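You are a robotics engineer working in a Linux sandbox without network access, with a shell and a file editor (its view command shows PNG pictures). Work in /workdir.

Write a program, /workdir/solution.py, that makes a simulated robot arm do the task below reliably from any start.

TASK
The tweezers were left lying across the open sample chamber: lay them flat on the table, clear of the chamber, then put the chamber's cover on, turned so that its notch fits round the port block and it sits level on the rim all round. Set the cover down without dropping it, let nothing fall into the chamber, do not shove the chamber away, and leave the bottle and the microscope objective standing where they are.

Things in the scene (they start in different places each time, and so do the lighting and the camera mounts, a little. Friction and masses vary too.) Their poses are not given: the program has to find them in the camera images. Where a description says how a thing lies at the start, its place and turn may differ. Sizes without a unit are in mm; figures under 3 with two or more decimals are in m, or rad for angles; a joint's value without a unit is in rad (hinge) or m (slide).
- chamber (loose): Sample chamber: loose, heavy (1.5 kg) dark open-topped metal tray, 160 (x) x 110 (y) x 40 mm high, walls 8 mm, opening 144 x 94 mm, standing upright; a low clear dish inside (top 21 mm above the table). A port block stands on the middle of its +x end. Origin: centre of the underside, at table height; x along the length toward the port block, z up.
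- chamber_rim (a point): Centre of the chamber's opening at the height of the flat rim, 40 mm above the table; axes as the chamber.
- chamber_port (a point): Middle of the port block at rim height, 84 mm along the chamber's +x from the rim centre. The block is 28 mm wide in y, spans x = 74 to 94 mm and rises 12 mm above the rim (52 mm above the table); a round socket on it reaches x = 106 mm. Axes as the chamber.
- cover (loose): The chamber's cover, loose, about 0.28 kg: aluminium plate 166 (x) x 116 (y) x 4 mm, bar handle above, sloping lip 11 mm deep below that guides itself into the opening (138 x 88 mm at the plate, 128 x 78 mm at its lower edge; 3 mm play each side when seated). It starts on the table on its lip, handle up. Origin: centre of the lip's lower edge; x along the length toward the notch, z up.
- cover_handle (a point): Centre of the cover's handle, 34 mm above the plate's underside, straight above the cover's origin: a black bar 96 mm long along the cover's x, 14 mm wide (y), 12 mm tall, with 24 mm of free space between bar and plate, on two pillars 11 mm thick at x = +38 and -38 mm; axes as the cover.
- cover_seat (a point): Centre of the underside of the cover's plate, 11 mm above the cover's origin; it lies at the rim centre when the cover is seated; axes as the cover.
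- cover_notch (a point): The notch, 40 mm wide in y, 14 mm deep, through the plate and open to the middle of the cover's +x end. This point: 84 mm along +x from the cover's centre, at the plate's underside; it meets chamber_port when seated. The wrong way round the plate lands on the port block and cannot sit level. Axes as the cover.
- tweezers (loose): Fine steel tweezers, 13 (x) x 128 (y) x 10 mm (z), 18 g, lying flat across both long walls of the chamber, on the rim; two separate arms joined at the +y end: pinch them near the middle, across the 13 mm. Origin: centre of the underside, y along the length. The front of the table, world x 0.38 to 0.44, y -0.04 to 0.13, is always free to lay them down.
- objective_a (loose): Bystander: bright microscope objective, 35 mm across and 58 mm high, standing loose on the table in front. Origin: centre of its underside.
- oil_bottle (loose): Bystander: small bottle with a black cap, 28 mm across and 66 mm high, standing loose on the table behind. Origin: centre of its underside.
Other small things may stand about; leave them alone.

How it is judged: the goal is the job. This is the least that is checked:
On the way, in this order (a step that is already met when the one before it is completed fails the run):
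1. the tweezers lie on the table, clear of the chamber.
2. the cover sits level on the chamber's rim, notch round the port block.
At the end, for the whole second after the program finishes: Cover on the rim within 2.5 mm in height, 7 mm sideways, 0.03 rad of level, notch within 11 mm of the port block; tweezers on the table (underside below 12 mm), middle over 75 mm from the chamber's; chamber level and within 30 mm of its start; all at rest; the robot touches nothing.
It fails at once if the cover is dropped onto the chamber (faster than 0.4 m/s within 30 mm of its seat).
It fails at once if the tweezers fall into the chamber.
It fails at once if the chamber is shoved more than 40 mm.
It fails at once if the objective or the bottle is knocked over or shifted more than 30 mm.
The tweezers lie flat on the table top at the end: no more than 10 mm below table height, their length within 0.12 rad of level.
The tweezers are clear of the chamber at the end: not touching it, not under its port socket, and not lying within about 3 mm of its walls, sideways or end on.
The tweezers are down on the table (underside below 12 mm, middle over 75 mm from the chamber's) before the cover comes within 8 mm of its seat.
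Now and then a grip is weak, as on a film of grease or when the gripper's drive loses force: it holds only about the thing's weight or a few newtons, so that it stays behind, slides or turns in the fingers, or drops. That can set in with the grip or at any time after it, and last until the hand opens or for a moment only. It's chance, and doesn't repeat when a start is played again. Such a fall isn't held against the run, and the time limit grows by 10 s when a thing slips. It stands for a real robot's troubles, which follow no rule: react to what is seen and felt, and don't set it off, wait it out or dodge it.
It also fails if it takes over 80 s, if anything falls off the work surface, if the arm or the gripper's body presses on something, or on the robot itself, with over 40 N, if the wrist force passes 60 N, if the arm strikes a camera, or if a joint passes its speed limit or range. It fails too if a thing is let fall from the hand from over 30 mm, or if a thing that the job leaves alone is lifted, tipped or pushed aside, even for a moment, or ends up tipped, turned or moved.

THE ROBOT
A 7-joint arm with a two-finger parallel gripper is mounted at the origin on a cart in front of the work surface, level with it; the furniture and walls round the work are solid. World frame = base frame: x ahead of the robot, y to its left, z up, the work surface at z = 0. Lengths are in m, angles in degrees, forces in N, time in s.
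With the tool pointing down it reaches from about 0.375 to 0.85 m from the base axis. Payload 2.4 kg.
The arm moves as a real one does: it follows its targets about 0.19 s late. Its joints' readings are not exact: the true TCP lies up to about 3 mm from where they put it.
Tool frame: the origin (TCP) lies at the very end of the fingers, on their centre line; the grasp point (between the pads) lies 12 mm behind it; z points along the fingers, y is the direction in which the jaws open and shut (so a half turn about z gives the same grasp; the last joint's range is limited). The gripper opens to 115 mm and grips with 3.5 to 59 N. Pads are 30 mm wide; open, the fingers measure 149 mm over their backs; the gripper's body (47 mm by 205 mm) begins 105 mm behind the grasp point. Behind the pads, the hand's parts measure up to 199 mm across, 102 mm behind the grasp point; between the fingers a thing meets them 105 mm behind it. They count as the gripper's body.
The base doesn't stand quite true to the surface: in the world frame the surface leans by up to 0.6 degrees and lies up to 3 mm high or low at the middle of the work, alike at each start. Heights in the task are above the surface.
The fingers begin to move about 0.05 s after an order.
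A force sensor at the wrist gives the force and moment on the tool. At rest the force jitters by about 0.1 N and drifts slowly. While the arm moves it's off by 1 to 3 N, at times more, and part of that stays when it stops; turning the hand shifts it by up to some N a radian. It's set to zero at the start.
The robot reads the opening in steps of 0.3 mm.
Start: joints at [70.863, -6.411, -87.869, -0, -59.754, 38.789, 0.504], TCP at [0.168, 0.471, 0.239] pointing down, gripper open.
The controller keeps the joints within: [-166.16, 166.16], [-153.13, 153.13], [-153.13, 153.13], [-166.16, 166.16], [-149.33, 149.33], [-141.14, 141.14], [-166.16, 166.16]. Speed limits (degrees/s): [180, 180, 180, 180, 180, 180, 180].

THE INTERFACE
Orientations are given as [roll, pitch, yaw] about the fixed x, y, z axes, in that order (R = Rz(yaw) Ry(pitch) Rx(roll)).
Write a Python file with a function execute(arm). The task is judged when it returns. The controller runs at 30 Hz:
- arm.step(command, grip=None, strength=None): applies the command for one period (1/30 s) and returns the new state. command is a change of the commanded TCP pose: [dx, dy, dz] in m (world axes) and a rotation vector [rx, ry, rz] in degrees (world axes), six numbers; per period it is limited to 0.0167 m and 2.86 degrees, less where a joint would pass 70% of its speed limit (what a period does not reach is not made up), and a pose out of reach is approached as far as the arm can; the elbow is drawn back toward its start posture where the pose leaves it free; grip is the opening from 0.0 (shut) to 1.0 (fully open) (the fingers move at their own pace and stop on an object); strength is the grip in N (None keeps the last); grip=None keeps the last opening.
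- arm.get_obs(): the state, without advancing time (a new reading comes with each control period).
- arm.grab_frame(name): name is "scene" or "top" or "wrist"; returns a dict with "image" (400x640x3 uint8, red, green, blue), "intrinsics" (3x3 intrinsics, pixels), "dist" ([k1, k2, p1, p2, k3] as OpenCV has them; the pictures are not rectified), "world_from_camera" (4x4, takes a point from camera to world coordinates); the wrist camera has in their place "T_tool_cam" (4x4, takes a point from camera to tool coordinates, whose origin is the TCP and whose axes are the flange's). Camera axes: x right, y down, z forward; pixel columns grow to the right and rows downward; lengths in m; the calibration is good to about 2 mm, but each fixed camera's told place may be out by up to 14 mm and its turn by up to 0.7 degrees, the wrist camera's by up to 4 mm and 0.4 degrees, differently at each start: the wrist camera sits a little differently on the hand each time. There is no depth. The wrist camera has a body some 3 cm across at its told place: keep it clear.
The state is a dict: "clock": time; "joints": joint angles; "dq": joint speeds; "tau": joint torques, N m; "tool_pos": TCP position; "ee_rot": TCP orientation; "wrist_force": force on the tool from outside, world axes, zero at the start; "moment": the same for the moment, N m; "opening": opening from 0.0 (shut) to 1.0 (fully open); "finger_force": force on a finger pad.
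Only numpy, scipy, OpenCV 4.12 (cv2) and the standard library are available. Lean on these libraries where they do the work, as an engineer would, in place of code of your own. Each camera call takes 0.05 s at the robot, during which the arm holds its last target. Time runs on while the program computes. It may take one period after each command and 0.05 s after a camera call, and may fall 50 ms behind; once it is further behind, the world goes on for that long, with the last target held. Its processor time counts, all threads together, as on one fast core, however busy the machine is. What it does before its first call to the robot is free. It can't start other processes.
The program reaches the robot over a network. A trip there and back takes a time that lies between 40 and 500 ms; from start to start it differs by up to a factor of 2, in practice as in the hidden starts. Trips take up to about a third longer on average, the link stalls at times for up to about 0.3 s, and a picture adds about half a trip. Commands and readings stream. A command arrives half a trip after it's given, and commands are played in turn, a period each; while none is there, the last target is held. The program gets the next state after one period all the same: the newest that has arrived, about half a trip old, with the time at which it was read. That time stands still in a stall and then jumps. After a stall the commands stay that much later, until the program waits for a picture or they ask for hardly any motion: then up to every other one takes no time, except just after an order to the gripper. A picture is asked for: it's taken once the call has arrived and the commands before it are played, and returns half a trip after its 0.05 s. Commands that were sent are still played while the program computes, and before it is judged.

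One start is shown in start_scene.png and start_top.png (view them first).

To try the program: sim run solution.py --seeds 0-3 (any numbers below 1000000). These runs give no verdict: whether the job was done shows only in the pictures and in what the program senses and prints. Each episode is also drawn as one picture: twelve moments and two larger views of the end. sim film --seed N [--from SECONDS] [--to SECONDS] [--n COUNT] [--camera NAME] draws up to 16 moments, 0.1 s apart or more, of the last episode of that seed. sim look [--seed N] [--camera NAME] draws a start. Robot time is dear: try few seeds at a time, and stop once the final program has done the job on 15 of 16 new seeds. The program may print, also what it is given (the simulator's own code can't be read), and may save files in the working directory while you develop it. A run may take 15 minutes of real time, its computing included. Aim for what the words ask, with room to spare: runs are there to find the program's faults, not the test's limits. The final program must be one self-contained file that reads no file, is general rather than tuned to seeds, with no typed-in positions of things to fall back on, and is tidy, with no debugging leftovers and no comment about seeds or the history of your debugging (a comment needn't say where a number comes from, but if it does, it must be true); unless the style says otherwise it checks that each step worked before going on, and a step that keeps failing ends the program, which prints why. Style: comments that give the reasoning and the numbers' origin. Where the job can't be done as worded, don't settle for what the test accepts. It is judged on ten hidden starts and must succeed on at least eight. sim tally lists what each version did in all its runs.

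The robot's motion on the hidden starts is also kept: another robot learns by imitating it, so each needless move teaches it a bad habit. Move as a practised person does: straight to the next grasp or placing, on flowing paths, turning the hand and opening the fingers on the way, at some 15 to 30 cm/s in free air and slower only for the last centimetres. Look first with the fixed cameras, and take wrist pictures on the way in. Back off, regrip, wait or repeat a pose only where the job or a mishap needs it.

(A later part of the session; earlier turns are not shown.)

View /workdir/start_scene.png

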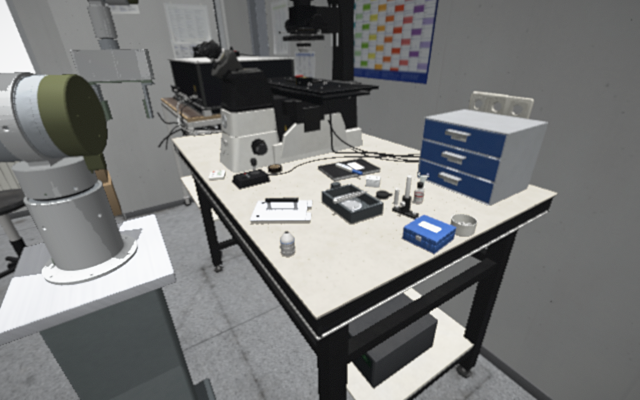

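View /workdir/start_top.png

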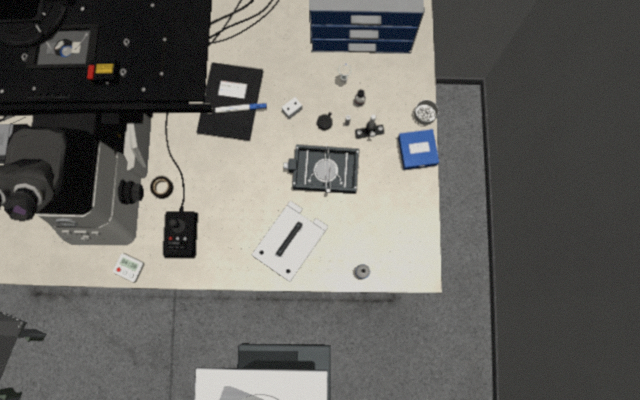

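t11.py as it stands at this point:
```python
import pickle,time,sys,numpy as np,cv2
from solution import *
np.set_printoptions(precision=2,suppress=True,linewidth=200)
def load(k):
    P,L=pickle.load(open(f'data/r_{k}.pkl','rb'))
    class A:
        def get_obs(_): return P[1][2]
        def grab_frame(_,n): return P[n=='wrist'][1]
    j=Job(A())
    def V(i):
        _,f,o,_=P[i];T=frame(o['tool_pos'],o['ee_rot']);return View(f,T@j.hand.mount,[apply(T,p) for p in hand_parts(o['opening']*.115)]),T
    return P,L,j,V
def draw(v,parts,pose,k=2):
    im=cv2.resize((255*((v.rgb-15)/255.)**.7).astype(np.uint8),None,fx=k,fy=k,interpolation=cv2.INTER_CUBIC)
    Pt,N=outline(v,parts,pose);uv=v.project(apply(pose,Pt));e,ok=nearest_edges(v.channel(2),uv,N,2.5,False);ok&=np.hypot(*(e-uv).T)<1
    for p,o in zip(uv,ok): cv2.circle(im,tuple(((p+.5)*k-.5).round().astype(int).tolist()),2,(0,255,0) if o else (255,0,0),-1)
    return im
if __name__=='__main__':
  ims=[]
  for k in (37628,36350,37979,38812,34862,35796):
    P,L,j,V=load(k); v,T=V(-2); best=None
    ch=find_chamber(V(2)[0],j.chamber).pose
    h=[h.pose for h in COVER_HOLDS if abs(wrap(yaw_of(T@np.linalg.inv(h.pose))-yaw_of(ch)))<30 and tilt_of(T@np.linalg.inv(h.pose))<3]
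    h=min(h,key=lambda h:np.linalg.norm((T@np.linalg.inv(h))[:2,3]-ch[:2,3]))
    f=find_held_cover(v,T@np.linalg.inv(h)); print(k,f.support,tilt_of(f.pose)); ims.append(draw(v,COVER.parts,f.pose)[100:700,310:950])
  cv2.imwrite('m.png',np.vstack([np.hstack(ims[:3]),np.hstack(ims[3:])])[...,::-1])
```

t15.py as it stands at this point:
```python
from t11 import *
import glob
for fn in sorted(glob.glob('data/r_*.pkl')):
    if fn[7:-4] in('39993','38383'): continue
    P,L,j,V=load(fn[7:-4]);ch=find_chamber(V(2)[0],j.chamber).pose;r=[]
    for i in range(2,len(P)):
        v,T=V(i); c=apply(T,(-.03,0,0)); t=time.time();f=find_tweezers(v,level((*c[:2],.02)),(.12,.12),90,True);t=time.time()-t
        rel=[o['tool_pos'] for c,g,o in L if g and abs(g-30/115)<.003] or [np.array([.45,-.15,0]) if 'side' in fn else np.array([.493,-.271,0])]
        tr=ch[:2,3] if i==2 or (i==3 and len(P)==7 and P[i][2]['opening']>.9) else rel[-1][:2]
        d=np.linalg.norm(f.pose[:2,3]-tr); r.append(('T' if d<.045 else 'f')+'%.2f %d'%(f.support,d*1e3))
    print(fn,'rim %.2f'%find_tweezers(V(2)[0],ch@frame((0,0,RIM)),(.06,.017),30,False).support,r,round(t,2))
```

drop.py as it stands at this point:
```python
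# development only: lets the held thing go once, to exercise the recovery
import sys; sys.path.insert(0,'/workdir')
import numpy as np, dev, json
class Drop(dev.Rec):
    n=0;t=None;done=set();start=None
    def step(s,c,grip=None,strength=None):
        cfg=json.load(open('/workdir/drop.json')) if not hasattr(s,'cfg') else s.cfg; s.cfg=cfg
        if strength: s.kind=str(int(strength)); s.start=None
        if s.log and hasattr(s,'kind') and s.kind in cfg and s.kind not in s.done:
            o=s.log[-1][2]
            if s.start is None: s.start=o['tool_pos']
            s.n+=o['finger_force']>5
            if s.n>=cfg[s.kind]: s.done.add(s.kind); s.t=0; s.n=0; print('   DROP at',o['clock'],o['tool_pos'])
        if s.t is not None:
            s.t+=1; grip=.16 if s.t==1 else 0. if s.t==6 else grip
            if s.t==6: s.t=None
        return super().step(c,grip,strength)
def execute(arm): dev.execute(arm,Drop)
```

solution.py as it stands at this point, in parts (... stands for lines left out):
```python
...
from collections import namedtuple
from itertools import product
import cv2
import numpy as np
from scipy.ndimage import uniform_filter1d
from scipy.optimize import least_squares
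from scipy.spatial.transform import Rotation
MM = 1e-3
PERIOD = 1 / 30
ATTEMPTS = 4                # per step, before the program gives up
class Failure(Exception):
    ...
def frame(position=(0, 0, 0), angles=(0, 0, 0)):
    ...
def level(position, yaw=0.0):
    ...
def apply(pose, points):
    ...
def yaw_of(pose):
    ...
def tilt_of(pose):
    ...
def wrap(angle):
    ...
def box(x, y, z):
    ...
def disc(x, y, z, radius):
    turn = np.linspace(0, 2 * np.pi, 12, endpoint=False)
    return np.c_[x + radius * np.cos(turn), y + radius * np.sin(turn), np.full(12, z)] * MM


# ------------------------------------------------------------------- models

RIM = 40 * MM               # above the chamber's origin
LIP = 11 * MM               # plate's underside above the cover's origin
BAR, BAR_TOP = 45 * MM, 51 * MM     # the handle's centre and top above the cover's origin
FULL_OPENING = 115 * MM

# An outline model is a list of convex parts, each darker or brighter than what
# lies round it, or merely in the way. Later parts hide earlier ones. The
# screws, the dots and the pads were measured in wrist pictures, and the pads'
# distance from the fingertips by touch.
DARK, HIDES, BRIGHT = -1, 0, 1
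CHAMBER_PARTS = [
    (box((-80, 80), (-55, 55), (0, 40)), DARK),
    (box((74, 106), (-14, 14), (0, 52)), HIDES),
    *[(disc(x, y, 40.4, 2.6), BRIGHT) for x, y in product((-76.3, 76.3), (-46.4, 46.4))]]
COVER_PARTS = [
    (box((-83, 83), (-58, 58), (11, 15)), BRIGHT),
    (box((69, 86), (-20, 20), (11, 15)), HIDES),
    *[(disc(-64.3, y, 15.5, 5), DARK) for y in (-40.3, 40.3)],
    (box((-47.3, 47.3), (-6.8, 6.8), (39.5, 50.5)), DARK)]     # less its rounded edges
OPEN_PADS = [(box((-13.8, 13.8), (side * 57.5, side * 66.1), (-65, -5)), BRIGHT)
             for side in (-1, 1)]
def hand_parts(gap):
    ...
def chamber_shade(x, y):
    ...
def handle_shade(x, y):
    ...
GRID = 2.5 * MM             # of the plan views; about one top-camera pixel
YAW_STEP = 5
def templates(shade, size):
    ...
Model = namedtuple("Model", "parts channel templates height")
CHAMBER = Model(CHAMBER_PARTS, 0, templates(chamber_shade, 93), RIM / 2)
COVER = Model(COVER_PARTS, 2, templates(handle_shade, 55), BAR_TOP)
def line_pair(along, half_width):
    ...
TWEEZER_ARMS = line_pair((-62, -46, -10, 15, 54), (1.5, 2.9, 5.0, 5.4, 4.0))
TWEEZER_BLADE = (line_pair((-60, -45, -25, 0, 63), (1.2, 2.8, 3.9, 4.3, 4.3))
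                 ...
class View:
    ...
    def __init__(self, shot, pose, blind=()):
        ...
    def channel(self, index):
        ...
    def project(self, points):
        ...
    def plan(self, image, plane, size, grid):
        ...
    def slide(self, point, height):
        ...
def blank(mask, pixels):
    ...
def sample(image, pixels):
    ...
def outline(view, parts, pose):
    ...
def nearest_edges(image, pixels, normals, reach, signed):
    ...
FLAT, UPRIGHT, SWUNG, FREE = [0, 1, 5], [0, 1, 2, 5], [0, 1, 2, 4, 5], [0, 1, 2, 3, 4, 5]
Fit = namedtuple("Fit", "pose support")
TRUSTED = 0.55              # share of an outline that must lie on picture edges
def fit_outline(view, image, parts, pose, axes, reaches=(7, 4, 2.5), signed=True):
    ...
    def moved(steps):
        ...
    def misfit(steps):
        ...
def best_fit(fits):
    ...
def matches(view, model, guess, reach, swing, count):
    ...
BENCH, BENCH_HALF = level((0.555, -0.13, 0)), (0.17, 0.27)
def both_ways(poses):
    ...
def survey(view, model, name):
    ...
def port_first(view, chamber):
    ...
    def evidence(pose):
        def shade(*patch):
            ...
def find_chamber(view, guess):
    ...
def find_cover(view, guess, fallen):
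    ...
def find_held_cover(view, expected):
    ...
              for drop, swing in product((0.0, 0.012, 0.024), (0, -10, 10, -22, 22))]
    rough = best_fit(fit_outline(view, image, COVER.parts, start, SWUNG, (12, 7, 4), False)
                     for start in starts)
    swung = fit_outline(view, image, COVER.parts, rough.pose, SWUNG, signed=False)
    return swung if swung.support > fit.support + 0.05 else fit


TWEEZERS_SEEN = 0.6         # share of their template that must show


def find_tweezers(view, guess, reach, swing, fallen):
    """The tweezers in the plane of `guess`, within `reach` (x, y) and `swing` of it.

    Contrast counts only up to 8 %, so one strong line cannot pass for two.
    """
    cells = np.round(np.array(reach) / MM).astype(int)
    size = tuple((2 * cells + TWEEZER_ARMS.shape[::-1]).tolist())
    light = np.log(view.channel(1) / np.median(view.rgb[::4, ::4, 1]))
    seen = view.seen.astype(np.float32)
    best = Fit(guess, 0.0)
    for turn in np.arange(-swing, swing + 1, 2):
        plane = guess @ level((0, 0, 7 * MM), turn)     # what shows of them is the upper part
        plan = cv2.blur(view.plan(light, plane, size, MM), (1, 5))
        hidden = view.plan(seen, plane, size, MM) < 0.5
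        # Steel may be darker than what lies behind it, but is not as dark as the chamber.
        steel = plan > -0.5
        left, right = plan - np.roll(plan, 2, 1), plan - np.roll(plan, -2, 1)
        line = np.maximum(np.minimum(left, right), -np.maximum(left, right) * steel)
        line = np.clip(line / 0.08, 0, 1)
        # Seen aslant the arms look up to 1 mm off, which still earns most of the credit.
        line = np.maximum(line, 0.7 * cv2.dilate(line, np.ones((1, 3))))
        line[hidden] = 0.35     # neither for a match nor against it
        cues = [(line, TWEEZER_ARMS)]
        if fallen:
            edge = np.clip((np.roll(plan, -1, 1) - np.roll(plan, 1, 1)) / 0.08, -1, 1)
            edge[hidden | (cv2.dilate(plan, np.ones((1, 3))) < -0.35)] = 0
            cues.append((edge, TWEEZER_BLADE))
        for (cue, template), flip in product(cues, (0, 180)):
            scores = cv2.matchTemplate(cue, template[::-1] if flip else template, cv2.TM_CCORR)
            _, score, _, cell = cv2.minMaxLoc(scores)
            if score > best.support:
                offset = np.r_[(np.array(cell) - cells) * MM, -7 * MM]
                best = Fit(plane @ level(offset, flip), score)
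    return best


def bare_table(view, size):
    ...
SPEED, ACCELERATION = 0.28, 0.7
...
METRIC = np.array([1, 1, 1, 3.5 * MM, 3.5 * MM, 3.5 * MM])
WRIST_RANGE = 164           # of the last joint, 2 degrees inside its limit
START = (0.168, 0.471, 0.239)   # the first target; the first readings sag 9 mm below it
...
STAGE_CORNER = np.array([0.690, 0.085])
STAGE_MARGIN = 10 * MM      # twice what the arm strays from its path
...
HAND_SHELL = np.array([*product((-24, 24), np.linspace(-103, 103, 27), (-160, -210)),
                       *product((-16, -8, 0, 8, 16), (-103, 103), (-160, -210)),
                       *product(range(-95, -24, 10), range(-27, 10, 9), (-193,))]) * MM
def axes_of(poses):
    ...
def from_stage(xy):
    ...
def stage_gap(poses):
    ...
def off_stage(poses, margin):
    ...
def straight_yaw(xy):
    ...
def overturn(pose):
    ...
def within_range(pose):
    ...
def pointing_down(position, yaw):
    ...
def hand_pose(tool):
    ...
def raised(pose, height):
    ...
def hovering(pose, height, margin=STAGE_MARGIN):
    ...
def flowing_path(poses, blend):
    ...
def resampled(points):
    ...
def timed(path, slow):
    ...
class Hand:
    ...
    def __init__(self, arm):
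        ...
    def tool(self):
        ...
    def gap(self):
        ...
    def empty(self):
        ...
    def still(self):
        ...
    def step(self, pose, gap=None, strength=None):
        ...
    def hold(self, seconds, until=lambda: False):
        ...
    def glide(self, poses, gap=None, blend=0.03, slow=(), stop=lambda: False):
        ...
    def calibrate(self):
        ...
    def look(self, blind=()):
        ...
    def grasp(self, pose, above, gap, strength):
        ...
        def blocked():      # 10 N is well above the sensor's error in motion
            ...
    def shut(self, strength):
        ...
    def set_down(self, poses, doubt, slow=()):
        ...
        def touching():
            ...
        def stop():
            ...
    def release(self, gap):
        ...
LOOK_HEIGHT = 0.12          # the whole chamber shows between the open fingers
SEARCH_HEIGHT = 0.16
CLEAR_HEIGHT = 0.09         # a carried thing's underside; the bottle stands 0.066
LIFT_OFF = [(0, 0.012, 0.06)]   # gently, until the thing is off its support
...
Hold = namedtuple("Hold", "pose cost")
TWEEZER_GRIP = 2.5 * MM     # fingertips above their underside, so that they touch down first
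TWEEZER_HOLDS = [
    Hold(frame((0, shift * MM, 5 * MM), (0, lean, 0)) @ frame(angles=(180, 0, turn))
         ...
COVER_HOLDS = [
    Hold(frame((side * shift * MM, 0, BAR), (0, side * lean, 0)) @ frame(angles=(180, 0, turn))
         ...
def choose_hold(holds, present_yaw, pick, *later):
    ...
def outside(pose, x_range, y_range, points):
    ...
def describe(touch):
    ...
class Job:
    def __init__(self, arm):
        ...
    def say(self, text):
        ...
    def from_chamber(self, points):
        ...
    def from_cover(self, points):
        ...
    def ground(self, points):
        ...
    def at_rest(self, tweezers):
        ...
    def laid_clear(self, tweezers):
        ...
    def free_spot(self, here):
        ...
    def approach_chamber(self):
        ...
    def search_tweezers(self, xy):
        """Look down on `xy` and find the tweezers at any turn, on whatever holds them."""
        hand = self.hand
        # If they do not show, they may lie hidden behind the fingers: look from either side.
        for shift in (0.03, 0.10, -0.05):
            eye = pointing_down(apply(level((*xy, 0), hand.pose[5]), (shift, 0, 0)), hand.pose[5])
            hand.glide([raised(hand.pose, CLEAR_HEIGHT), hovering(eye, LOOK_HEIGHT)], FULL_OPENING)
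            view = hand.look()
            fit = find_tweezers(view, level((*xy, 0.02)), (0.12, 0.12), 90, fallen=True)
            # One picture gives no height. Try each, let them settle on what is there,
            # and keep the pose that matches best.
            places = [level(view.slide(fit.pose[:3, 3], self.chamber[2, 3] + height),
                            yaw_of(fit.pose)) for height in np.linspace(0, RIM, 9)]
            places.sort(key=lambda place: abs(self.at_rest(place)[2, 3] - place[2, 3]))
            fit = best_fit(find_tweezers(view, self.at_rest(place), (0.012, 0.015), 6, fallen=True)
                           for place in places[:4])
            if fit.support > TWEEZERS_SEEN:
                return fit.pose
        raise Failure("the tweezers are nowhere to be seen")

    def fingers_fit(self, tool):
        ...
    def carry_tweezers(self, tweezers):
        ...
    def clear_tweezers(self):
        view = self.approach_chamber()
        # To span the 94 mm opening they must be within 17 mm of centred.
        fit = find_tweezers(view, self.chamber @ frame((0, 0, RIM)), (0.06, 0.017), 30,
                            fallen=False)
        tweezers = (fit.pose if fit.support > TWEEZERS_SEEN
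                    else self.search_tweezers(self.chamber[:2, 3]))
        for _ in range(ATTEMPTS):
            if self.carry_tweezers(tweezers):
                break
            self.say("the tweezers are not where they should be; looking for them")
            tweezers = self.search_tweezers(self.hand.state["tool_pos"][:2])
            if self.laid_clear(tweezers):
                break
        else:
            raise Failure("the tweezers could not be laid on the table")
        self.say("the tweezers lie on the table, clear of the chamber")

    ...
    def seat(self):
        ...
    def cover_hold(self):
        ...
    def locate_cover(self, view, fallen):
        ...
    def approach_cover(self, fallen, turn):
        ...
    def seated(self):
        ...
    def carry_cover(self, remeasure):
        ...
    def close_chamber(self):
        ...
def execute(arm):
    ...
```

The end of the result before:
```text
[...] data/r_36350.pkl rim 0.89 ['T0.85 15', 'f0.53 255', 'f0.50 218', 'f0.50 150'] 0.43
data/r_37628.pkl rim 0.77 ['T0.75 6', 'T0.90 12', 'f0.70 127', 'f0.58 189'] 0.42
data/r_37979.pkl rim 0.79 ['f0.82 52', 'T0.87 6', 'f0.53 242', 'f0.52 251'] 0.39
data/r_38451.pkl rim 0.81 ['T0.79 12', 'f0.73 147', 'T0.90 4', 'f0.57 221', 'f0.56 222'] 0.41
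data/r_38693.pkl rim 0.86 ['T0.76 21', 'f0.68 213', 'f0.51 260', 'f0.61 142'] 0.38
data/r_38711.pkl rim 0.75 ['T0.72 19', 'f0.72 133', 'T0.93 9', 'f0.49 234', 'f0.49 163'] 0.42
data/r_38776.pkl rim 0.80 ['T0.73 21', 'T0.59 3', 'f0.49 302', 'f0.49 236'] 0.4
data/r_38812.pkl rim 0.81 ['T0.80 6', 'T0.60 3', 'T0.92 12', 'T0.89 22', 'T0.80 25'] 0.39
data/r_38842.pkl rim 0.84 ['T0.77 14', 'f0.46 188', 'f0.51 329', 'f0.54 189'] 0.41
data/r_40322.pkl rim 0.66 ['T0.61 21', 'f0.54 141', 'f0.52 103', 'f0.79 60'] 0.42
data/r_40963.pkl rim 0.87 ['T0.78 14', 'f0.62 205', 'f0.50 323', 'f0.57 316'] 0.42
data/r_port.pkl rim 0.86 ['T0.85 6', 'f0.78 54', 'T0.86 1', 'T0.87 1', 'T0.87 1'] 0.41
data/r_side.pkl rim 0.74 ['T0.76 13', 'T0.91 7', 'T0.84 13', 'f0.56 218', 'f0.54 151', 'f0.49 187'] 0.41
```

```bash
cd /workdir; cat > t17.py <<'E'
from t11 import *
ims=[]
for k,i in (('34862',2),('37979',2),('port',3),('37628',4),('38451',3),('38693',3),('38711',3),('40322',5),('40963',3),('38693',5)):
    P,L,j,V=load(k);v,T=V(i); c=apply(T,(-.03,0,0)); f=find_tweezers(v,level((*c[:2],.02)),(.12,.12),90,True)
    ims.append((255*(v.plan(v.rgb,f.pose@level((0,0,.007)),(190,700),.0003)/270)**.7).astype(np.uint8));print(k,f.support)
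cv2.imwrite('m.png',np.hstack(ims)[...,::-1])
E
python3 t17.py
```

View /workdir/m.png

```text
34862 0.7364020943641663
37979 0.8194788098335266
port 0.7757576704025269
37628 0.7045220136642456
38451 0.7324696183204651
38693 0.6796956658363342
38711 0.7192680239677429
40322 0.7874354124069214
40963 0.6155534386634827
38693 0.6078922748565674
```

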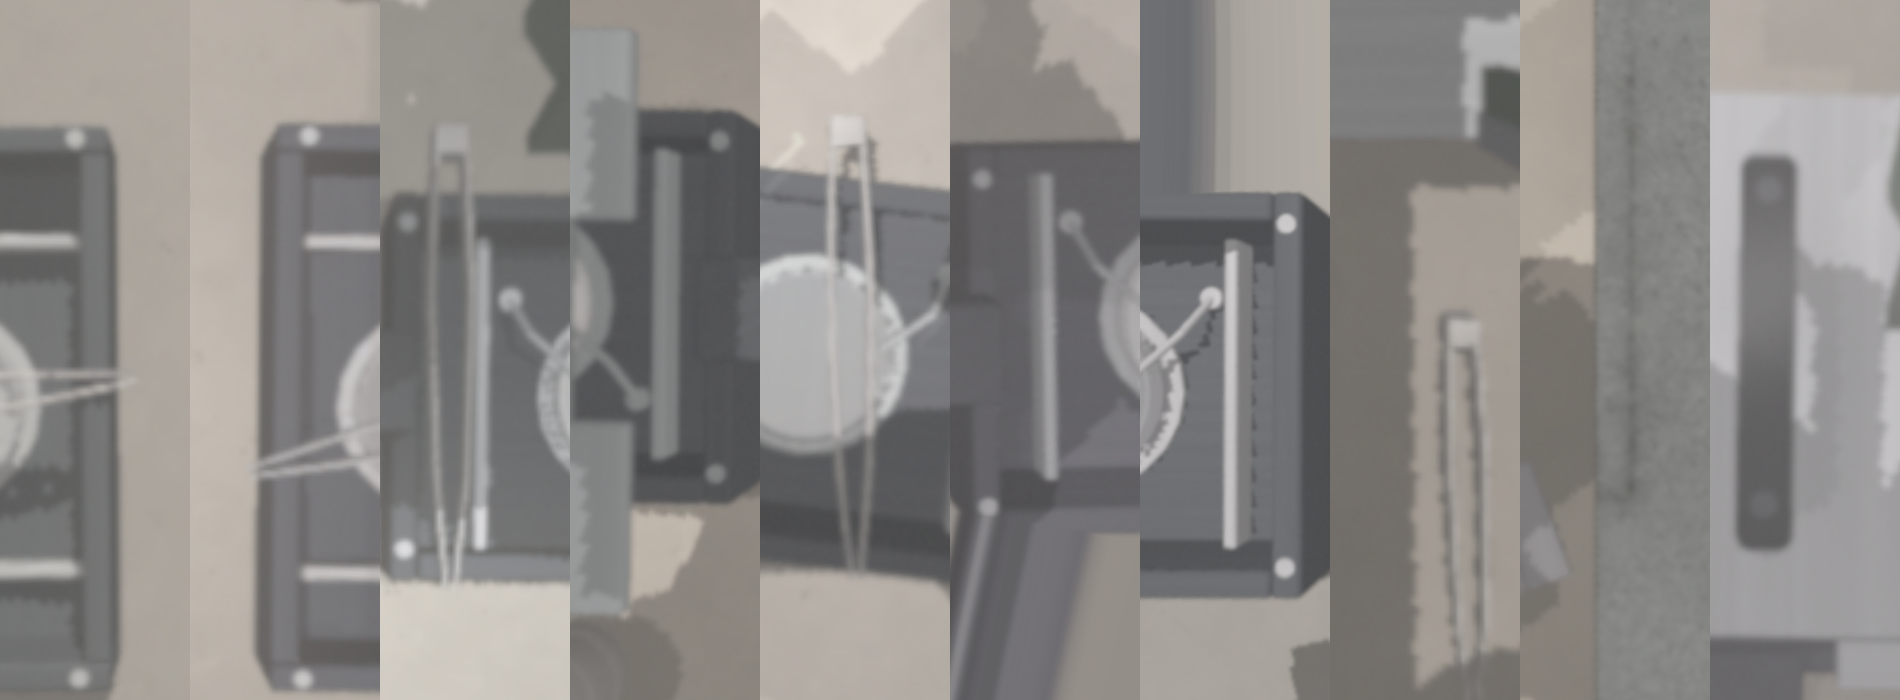

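```bash
cd /workdir; python3 - <<'E'
s=open('solution.py').read()
def rep(a,b):
    global s
    assert s.count(a)==1,a
    s=s.replace(a,b)
rep("def find_tweezers(view, guess, reach, swing, fallen):","def find_tweezers(view, guess, reach, swing, fallen_by=None):")
rep('''    Contrast counts only up to 8 %, so one strong line cannot pass for two.
''','''    Contrast counts only up to 8 %, so one strong line cannot pass for two.
    After a fall they may lie on their side; `fallen_by` is then the chamber's
    pose, as its rim and rods look much like a blade and must be left out.
''')
rep("    seen = view.seen.astype(np.float32)\n",'''    plain = view.seen.copy()
    if fallen_by is not None:
        for strip in CHAMBER_STRIPS:
            blank(plain, view.project(apply(fallen_by, strip)))
''')
rep("        hidden = view.plan(seen, plane, size, MM) < 0.5\n","")
rep("        line[hidden] = 0.35     # neither","        line[view.plan(view.seen, plane, size, MM) == 0] = 0.35     # neither")
rep("        if fallen:\n            edge","        if fallen_by is not None:\n            edge")
rep("""            edge[hidden | (cv2.dilate(plan, np.ones((1, 3))) < -0.35)] = 0
            cues.append((edge, TWEEZER_BLADE))""","""            cues.append((edge * view.plan(plain, plane, size, MM), TWEEZER_BLADE))""")
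rep("COVER_PARTS = [",'''CHAMBER_STRIPS = [box(x, y, z) for side in (-1, 1) for x, y, z in (      # rim and rods
    ((-80, 80), (47 * side, 55 * side), (40,)), ((72 * side, 80 * side), (-55, 55), (40,)),
    ((50 * side, 54 * side), (-47, 47), (5, 12)))]
COVER_PARTS = [''')
rep("90, fallen=True)","90, self.chamber)")
rep("            fit = best_fit(find_tweezers(view, self.at_rest(place), (0.012, 0.015), 6, fallen=True)","            fit = best_fit(find_tweezers(view, self.at_rest(place), (0.012, 0.015), 6, self.chamber)")
rep("30,\n                            fallen=False)","30)")
rep("TWEEZERS_SEEN = 0.6         # share of their template that must show","# The share of their template that must show: where they are expected, and in a\n# wide search, in which other edges may earn up to 0.6.\nTWEEZERS_SEEN, TWEEZERS_FOUND = 0.5, 0.63")
rep("            if fit.support > TWEEZERS_SEEN:\n                return fit.pose","            if fit.support > TWEEZERS_FOUND:\n                return fit.pose")
open('solution.py','w').write(s)
E
sed -i 's/90,True)/90,ch)/; s/30,False)/30)/' t15.py;  OMP_NUM_THREADS=1 python3 t15.py; echo '{"10":24,"40":38}' > drop.json; sim run drop.py --seeds 101,103 | grep -v "vs guess .*0.0$"
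```

```text
data/r_33398.pkl rim 0.80 ['T0.76 16', 'f0.48 156', 'f0.49 214', 'f0.46 294'] 0.37
data/r_34862.pkl rim 0.73 ['T0.67 5', 'T0.67 11', 'T0.88 8', 'f0.51 280', 'f0.45 241'] 0.45
data/r_35796.pkl rim 0.91 ['T0.84 9', 'f0.55 369', 'T0.90 5', 'T0.89 4'] 0.42
data/r_36350.pkl rim 0.89 ['T0.85 15', 'f0.53 255', 'f0.49 255', 'f0.49 251'] 0.42
data/r_37628.pkl rim 0.77 ['T0.75 6', 'T0.90 12', 'f0.69 90', 'f0.48 197'] 0.38
data/r_37979.pkl rim 0.79 ['T0.76 13', 'T0.87 6', 'f0.52 242', 'f0.49 253'] 0.43
data/r_38451.pkl rim 0.81 ['T0.79 12', 'f0.73 147', 'T0.90 4', 'f0.54 182', 'f0.45 149'] 0.44
data/r_38693.pkl rim 0.86 ['T0.76 21', 'f0.49 351', 'f0.51 260', 'f0.58 148'] 0.47
data/r_38711.pkl rim 0.75 ['T0.72 19', 'T0.60 3', 'T0.93 9', 'f0.50 144', 'f0.46 164'] 0.46
data/r_38776.pkl rim 0.80 ['T0.73 21', 'T0.59 3', 'f0.44 327', 'f0.45 237'] 0.44
data/r_38812.pkl rim 0.81 ['T0.80 6', 'T0.60 3', 'T0.92 12', 'T0.89 22', 'T0.80 25'] 0.47
data/r_38842.pkl rim 0.84 ['T0.77 14', 'f0.50 190', 'f0.51 329', 'f0.59 169'] 0.47
data/r_40322.pkl rim 0.66 ['T0.61 21', 'f0.58 164', 'f0.52 103', 'f0.79 60'] 0.46
data/r_40963.pkl rim 0.87 ['T0.78 14', 'f0.62 205', 'f0.50 323', 'f0.57 316'] 0.45
data/r_port.pkl rim 0.86 ['T0.85 6', 'f0.66 60', 'T0.86 1', 'T0.87 1', 'T0.87 1'] 0.45
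data/r_side.pkl rim 0.74 ['T0.76 13', 'T0.91 7', 'T0.84 13', 'f0.56 218', 'f0.54 151', 'f0.49 187'] 0.46
seed 101: ran (24.63 s, 1.06 s of it while the program computed)
  peaks (forces smoothed over 0.04 s; joint_speed as a share of its limit): {'wrist_N': 12.53, 'joint_speed': 0.46}
  printed:
      4.7 s  chamber found, outline 100%
       DROP at 7.0167 [ 0.54318416 -0.21961725  0.08069707]
      7.5 s  the tweezers are not where they should be; looking for them
      8.7 s  the tweezers lie on the table, clear of the chamber
       DROP at 13.6833 [ 0.58136922 -0.02413831  0.11558986]
     14.2 s  the cover is not in the fingers; looking for it
           find_cover sup 0.97 [589.5 -53.5   3.2] yaw -8.0 vs guess [17.6 37.4  3.2] -12.8 tilt 0.6
     15.2 s  cover from its seat: [159.6  47.3 -28.3] mm, tilt 0.6, turn -69.1 degrees
     22.0 s  cover let go; the touch came +1.4 mm from the expected height
     23.2 s  cover from its seat: [-1.1 -1.8 -0.4] mm, tilt 0.0, turn 0.1 degrees
     23.2 s  the cover sits on the rim, its notch round the port block
    rec 39993 delay 0.16
seed 103: ran (43.2 s, 1.82 s of it while the program computed)
  peaks (forces smoothed over 0.04 s; joint_speed as a share of its limit): {'wrist_N': 43.27, 'joint_speed': 0.42}
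  printed:
      4.9 s  chamber found, outline 95%
       DROP at 7.4833 [ 0.46024431 -0.32194347  0.07972505]
      8.0 s  the tweezers are not where they should be; looking for them
     13.8 s  tweezers let go; the touch came +1.7 mm from the expected height
     13.8 s  the tweezers lie on the table, clear of the chamber
       DROP at 18.6667 [ 0.59315656 -0.04883435  0.11085578]
     19.4 s  the cover is not in the fingers; looking for it
           find_cover sup 0.95 [ 559.9 -139.     7.7] yaw -4.7 vs guess [25.7 27.8  7.7] -11.9 tilt 4.4
     20.9 s  cover from its seat: [210.7  29.  -23.3] mm, tilt 4.4, turn -59.4 degrees
     27.9 s  cover let go; the touch came +12.1 mm from the expected height
     29.1 s  cover from its seat: [-1.2 -1.9 14.1] mm, tilt 0.0, turn -0.6 degrees
           find_held_cover sup 0.96 [ 438.2 -360.2   87.2] yaw 54.8 vs guess [ 2.9  0.1 -3.3] 0.1 tilt 7.0
     34.2 s  cover let go; the touch came +12.4 mm from the expected height
     35.4 s  cover from its seat: [-2.8 -2.1 11. ] mm, tilt 0.0, turn -0.5 degrees
           find_held_cover sup 0.95 [ 430.9 -370.2   88.6] yaw 54.7 vs guess [-9.7  0.1 -1.7] 0.1 tilt 6.7
     40.6 s  cover let go; the touch came +12.7 mm from the expected height
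     41.8 s  cover from its seat: [20.4 -2.6 15.1] mm, tilt 0.0, turn -1.6 degrees
    Stopped: the cover could not be seated.
    rec 38383 delay 0.17
seed 101 drawn, picture: /workdir/pics/film_28_101.png
seed 103 drawn, picture: /workdir/pics/film_28_103.png
2 run
```

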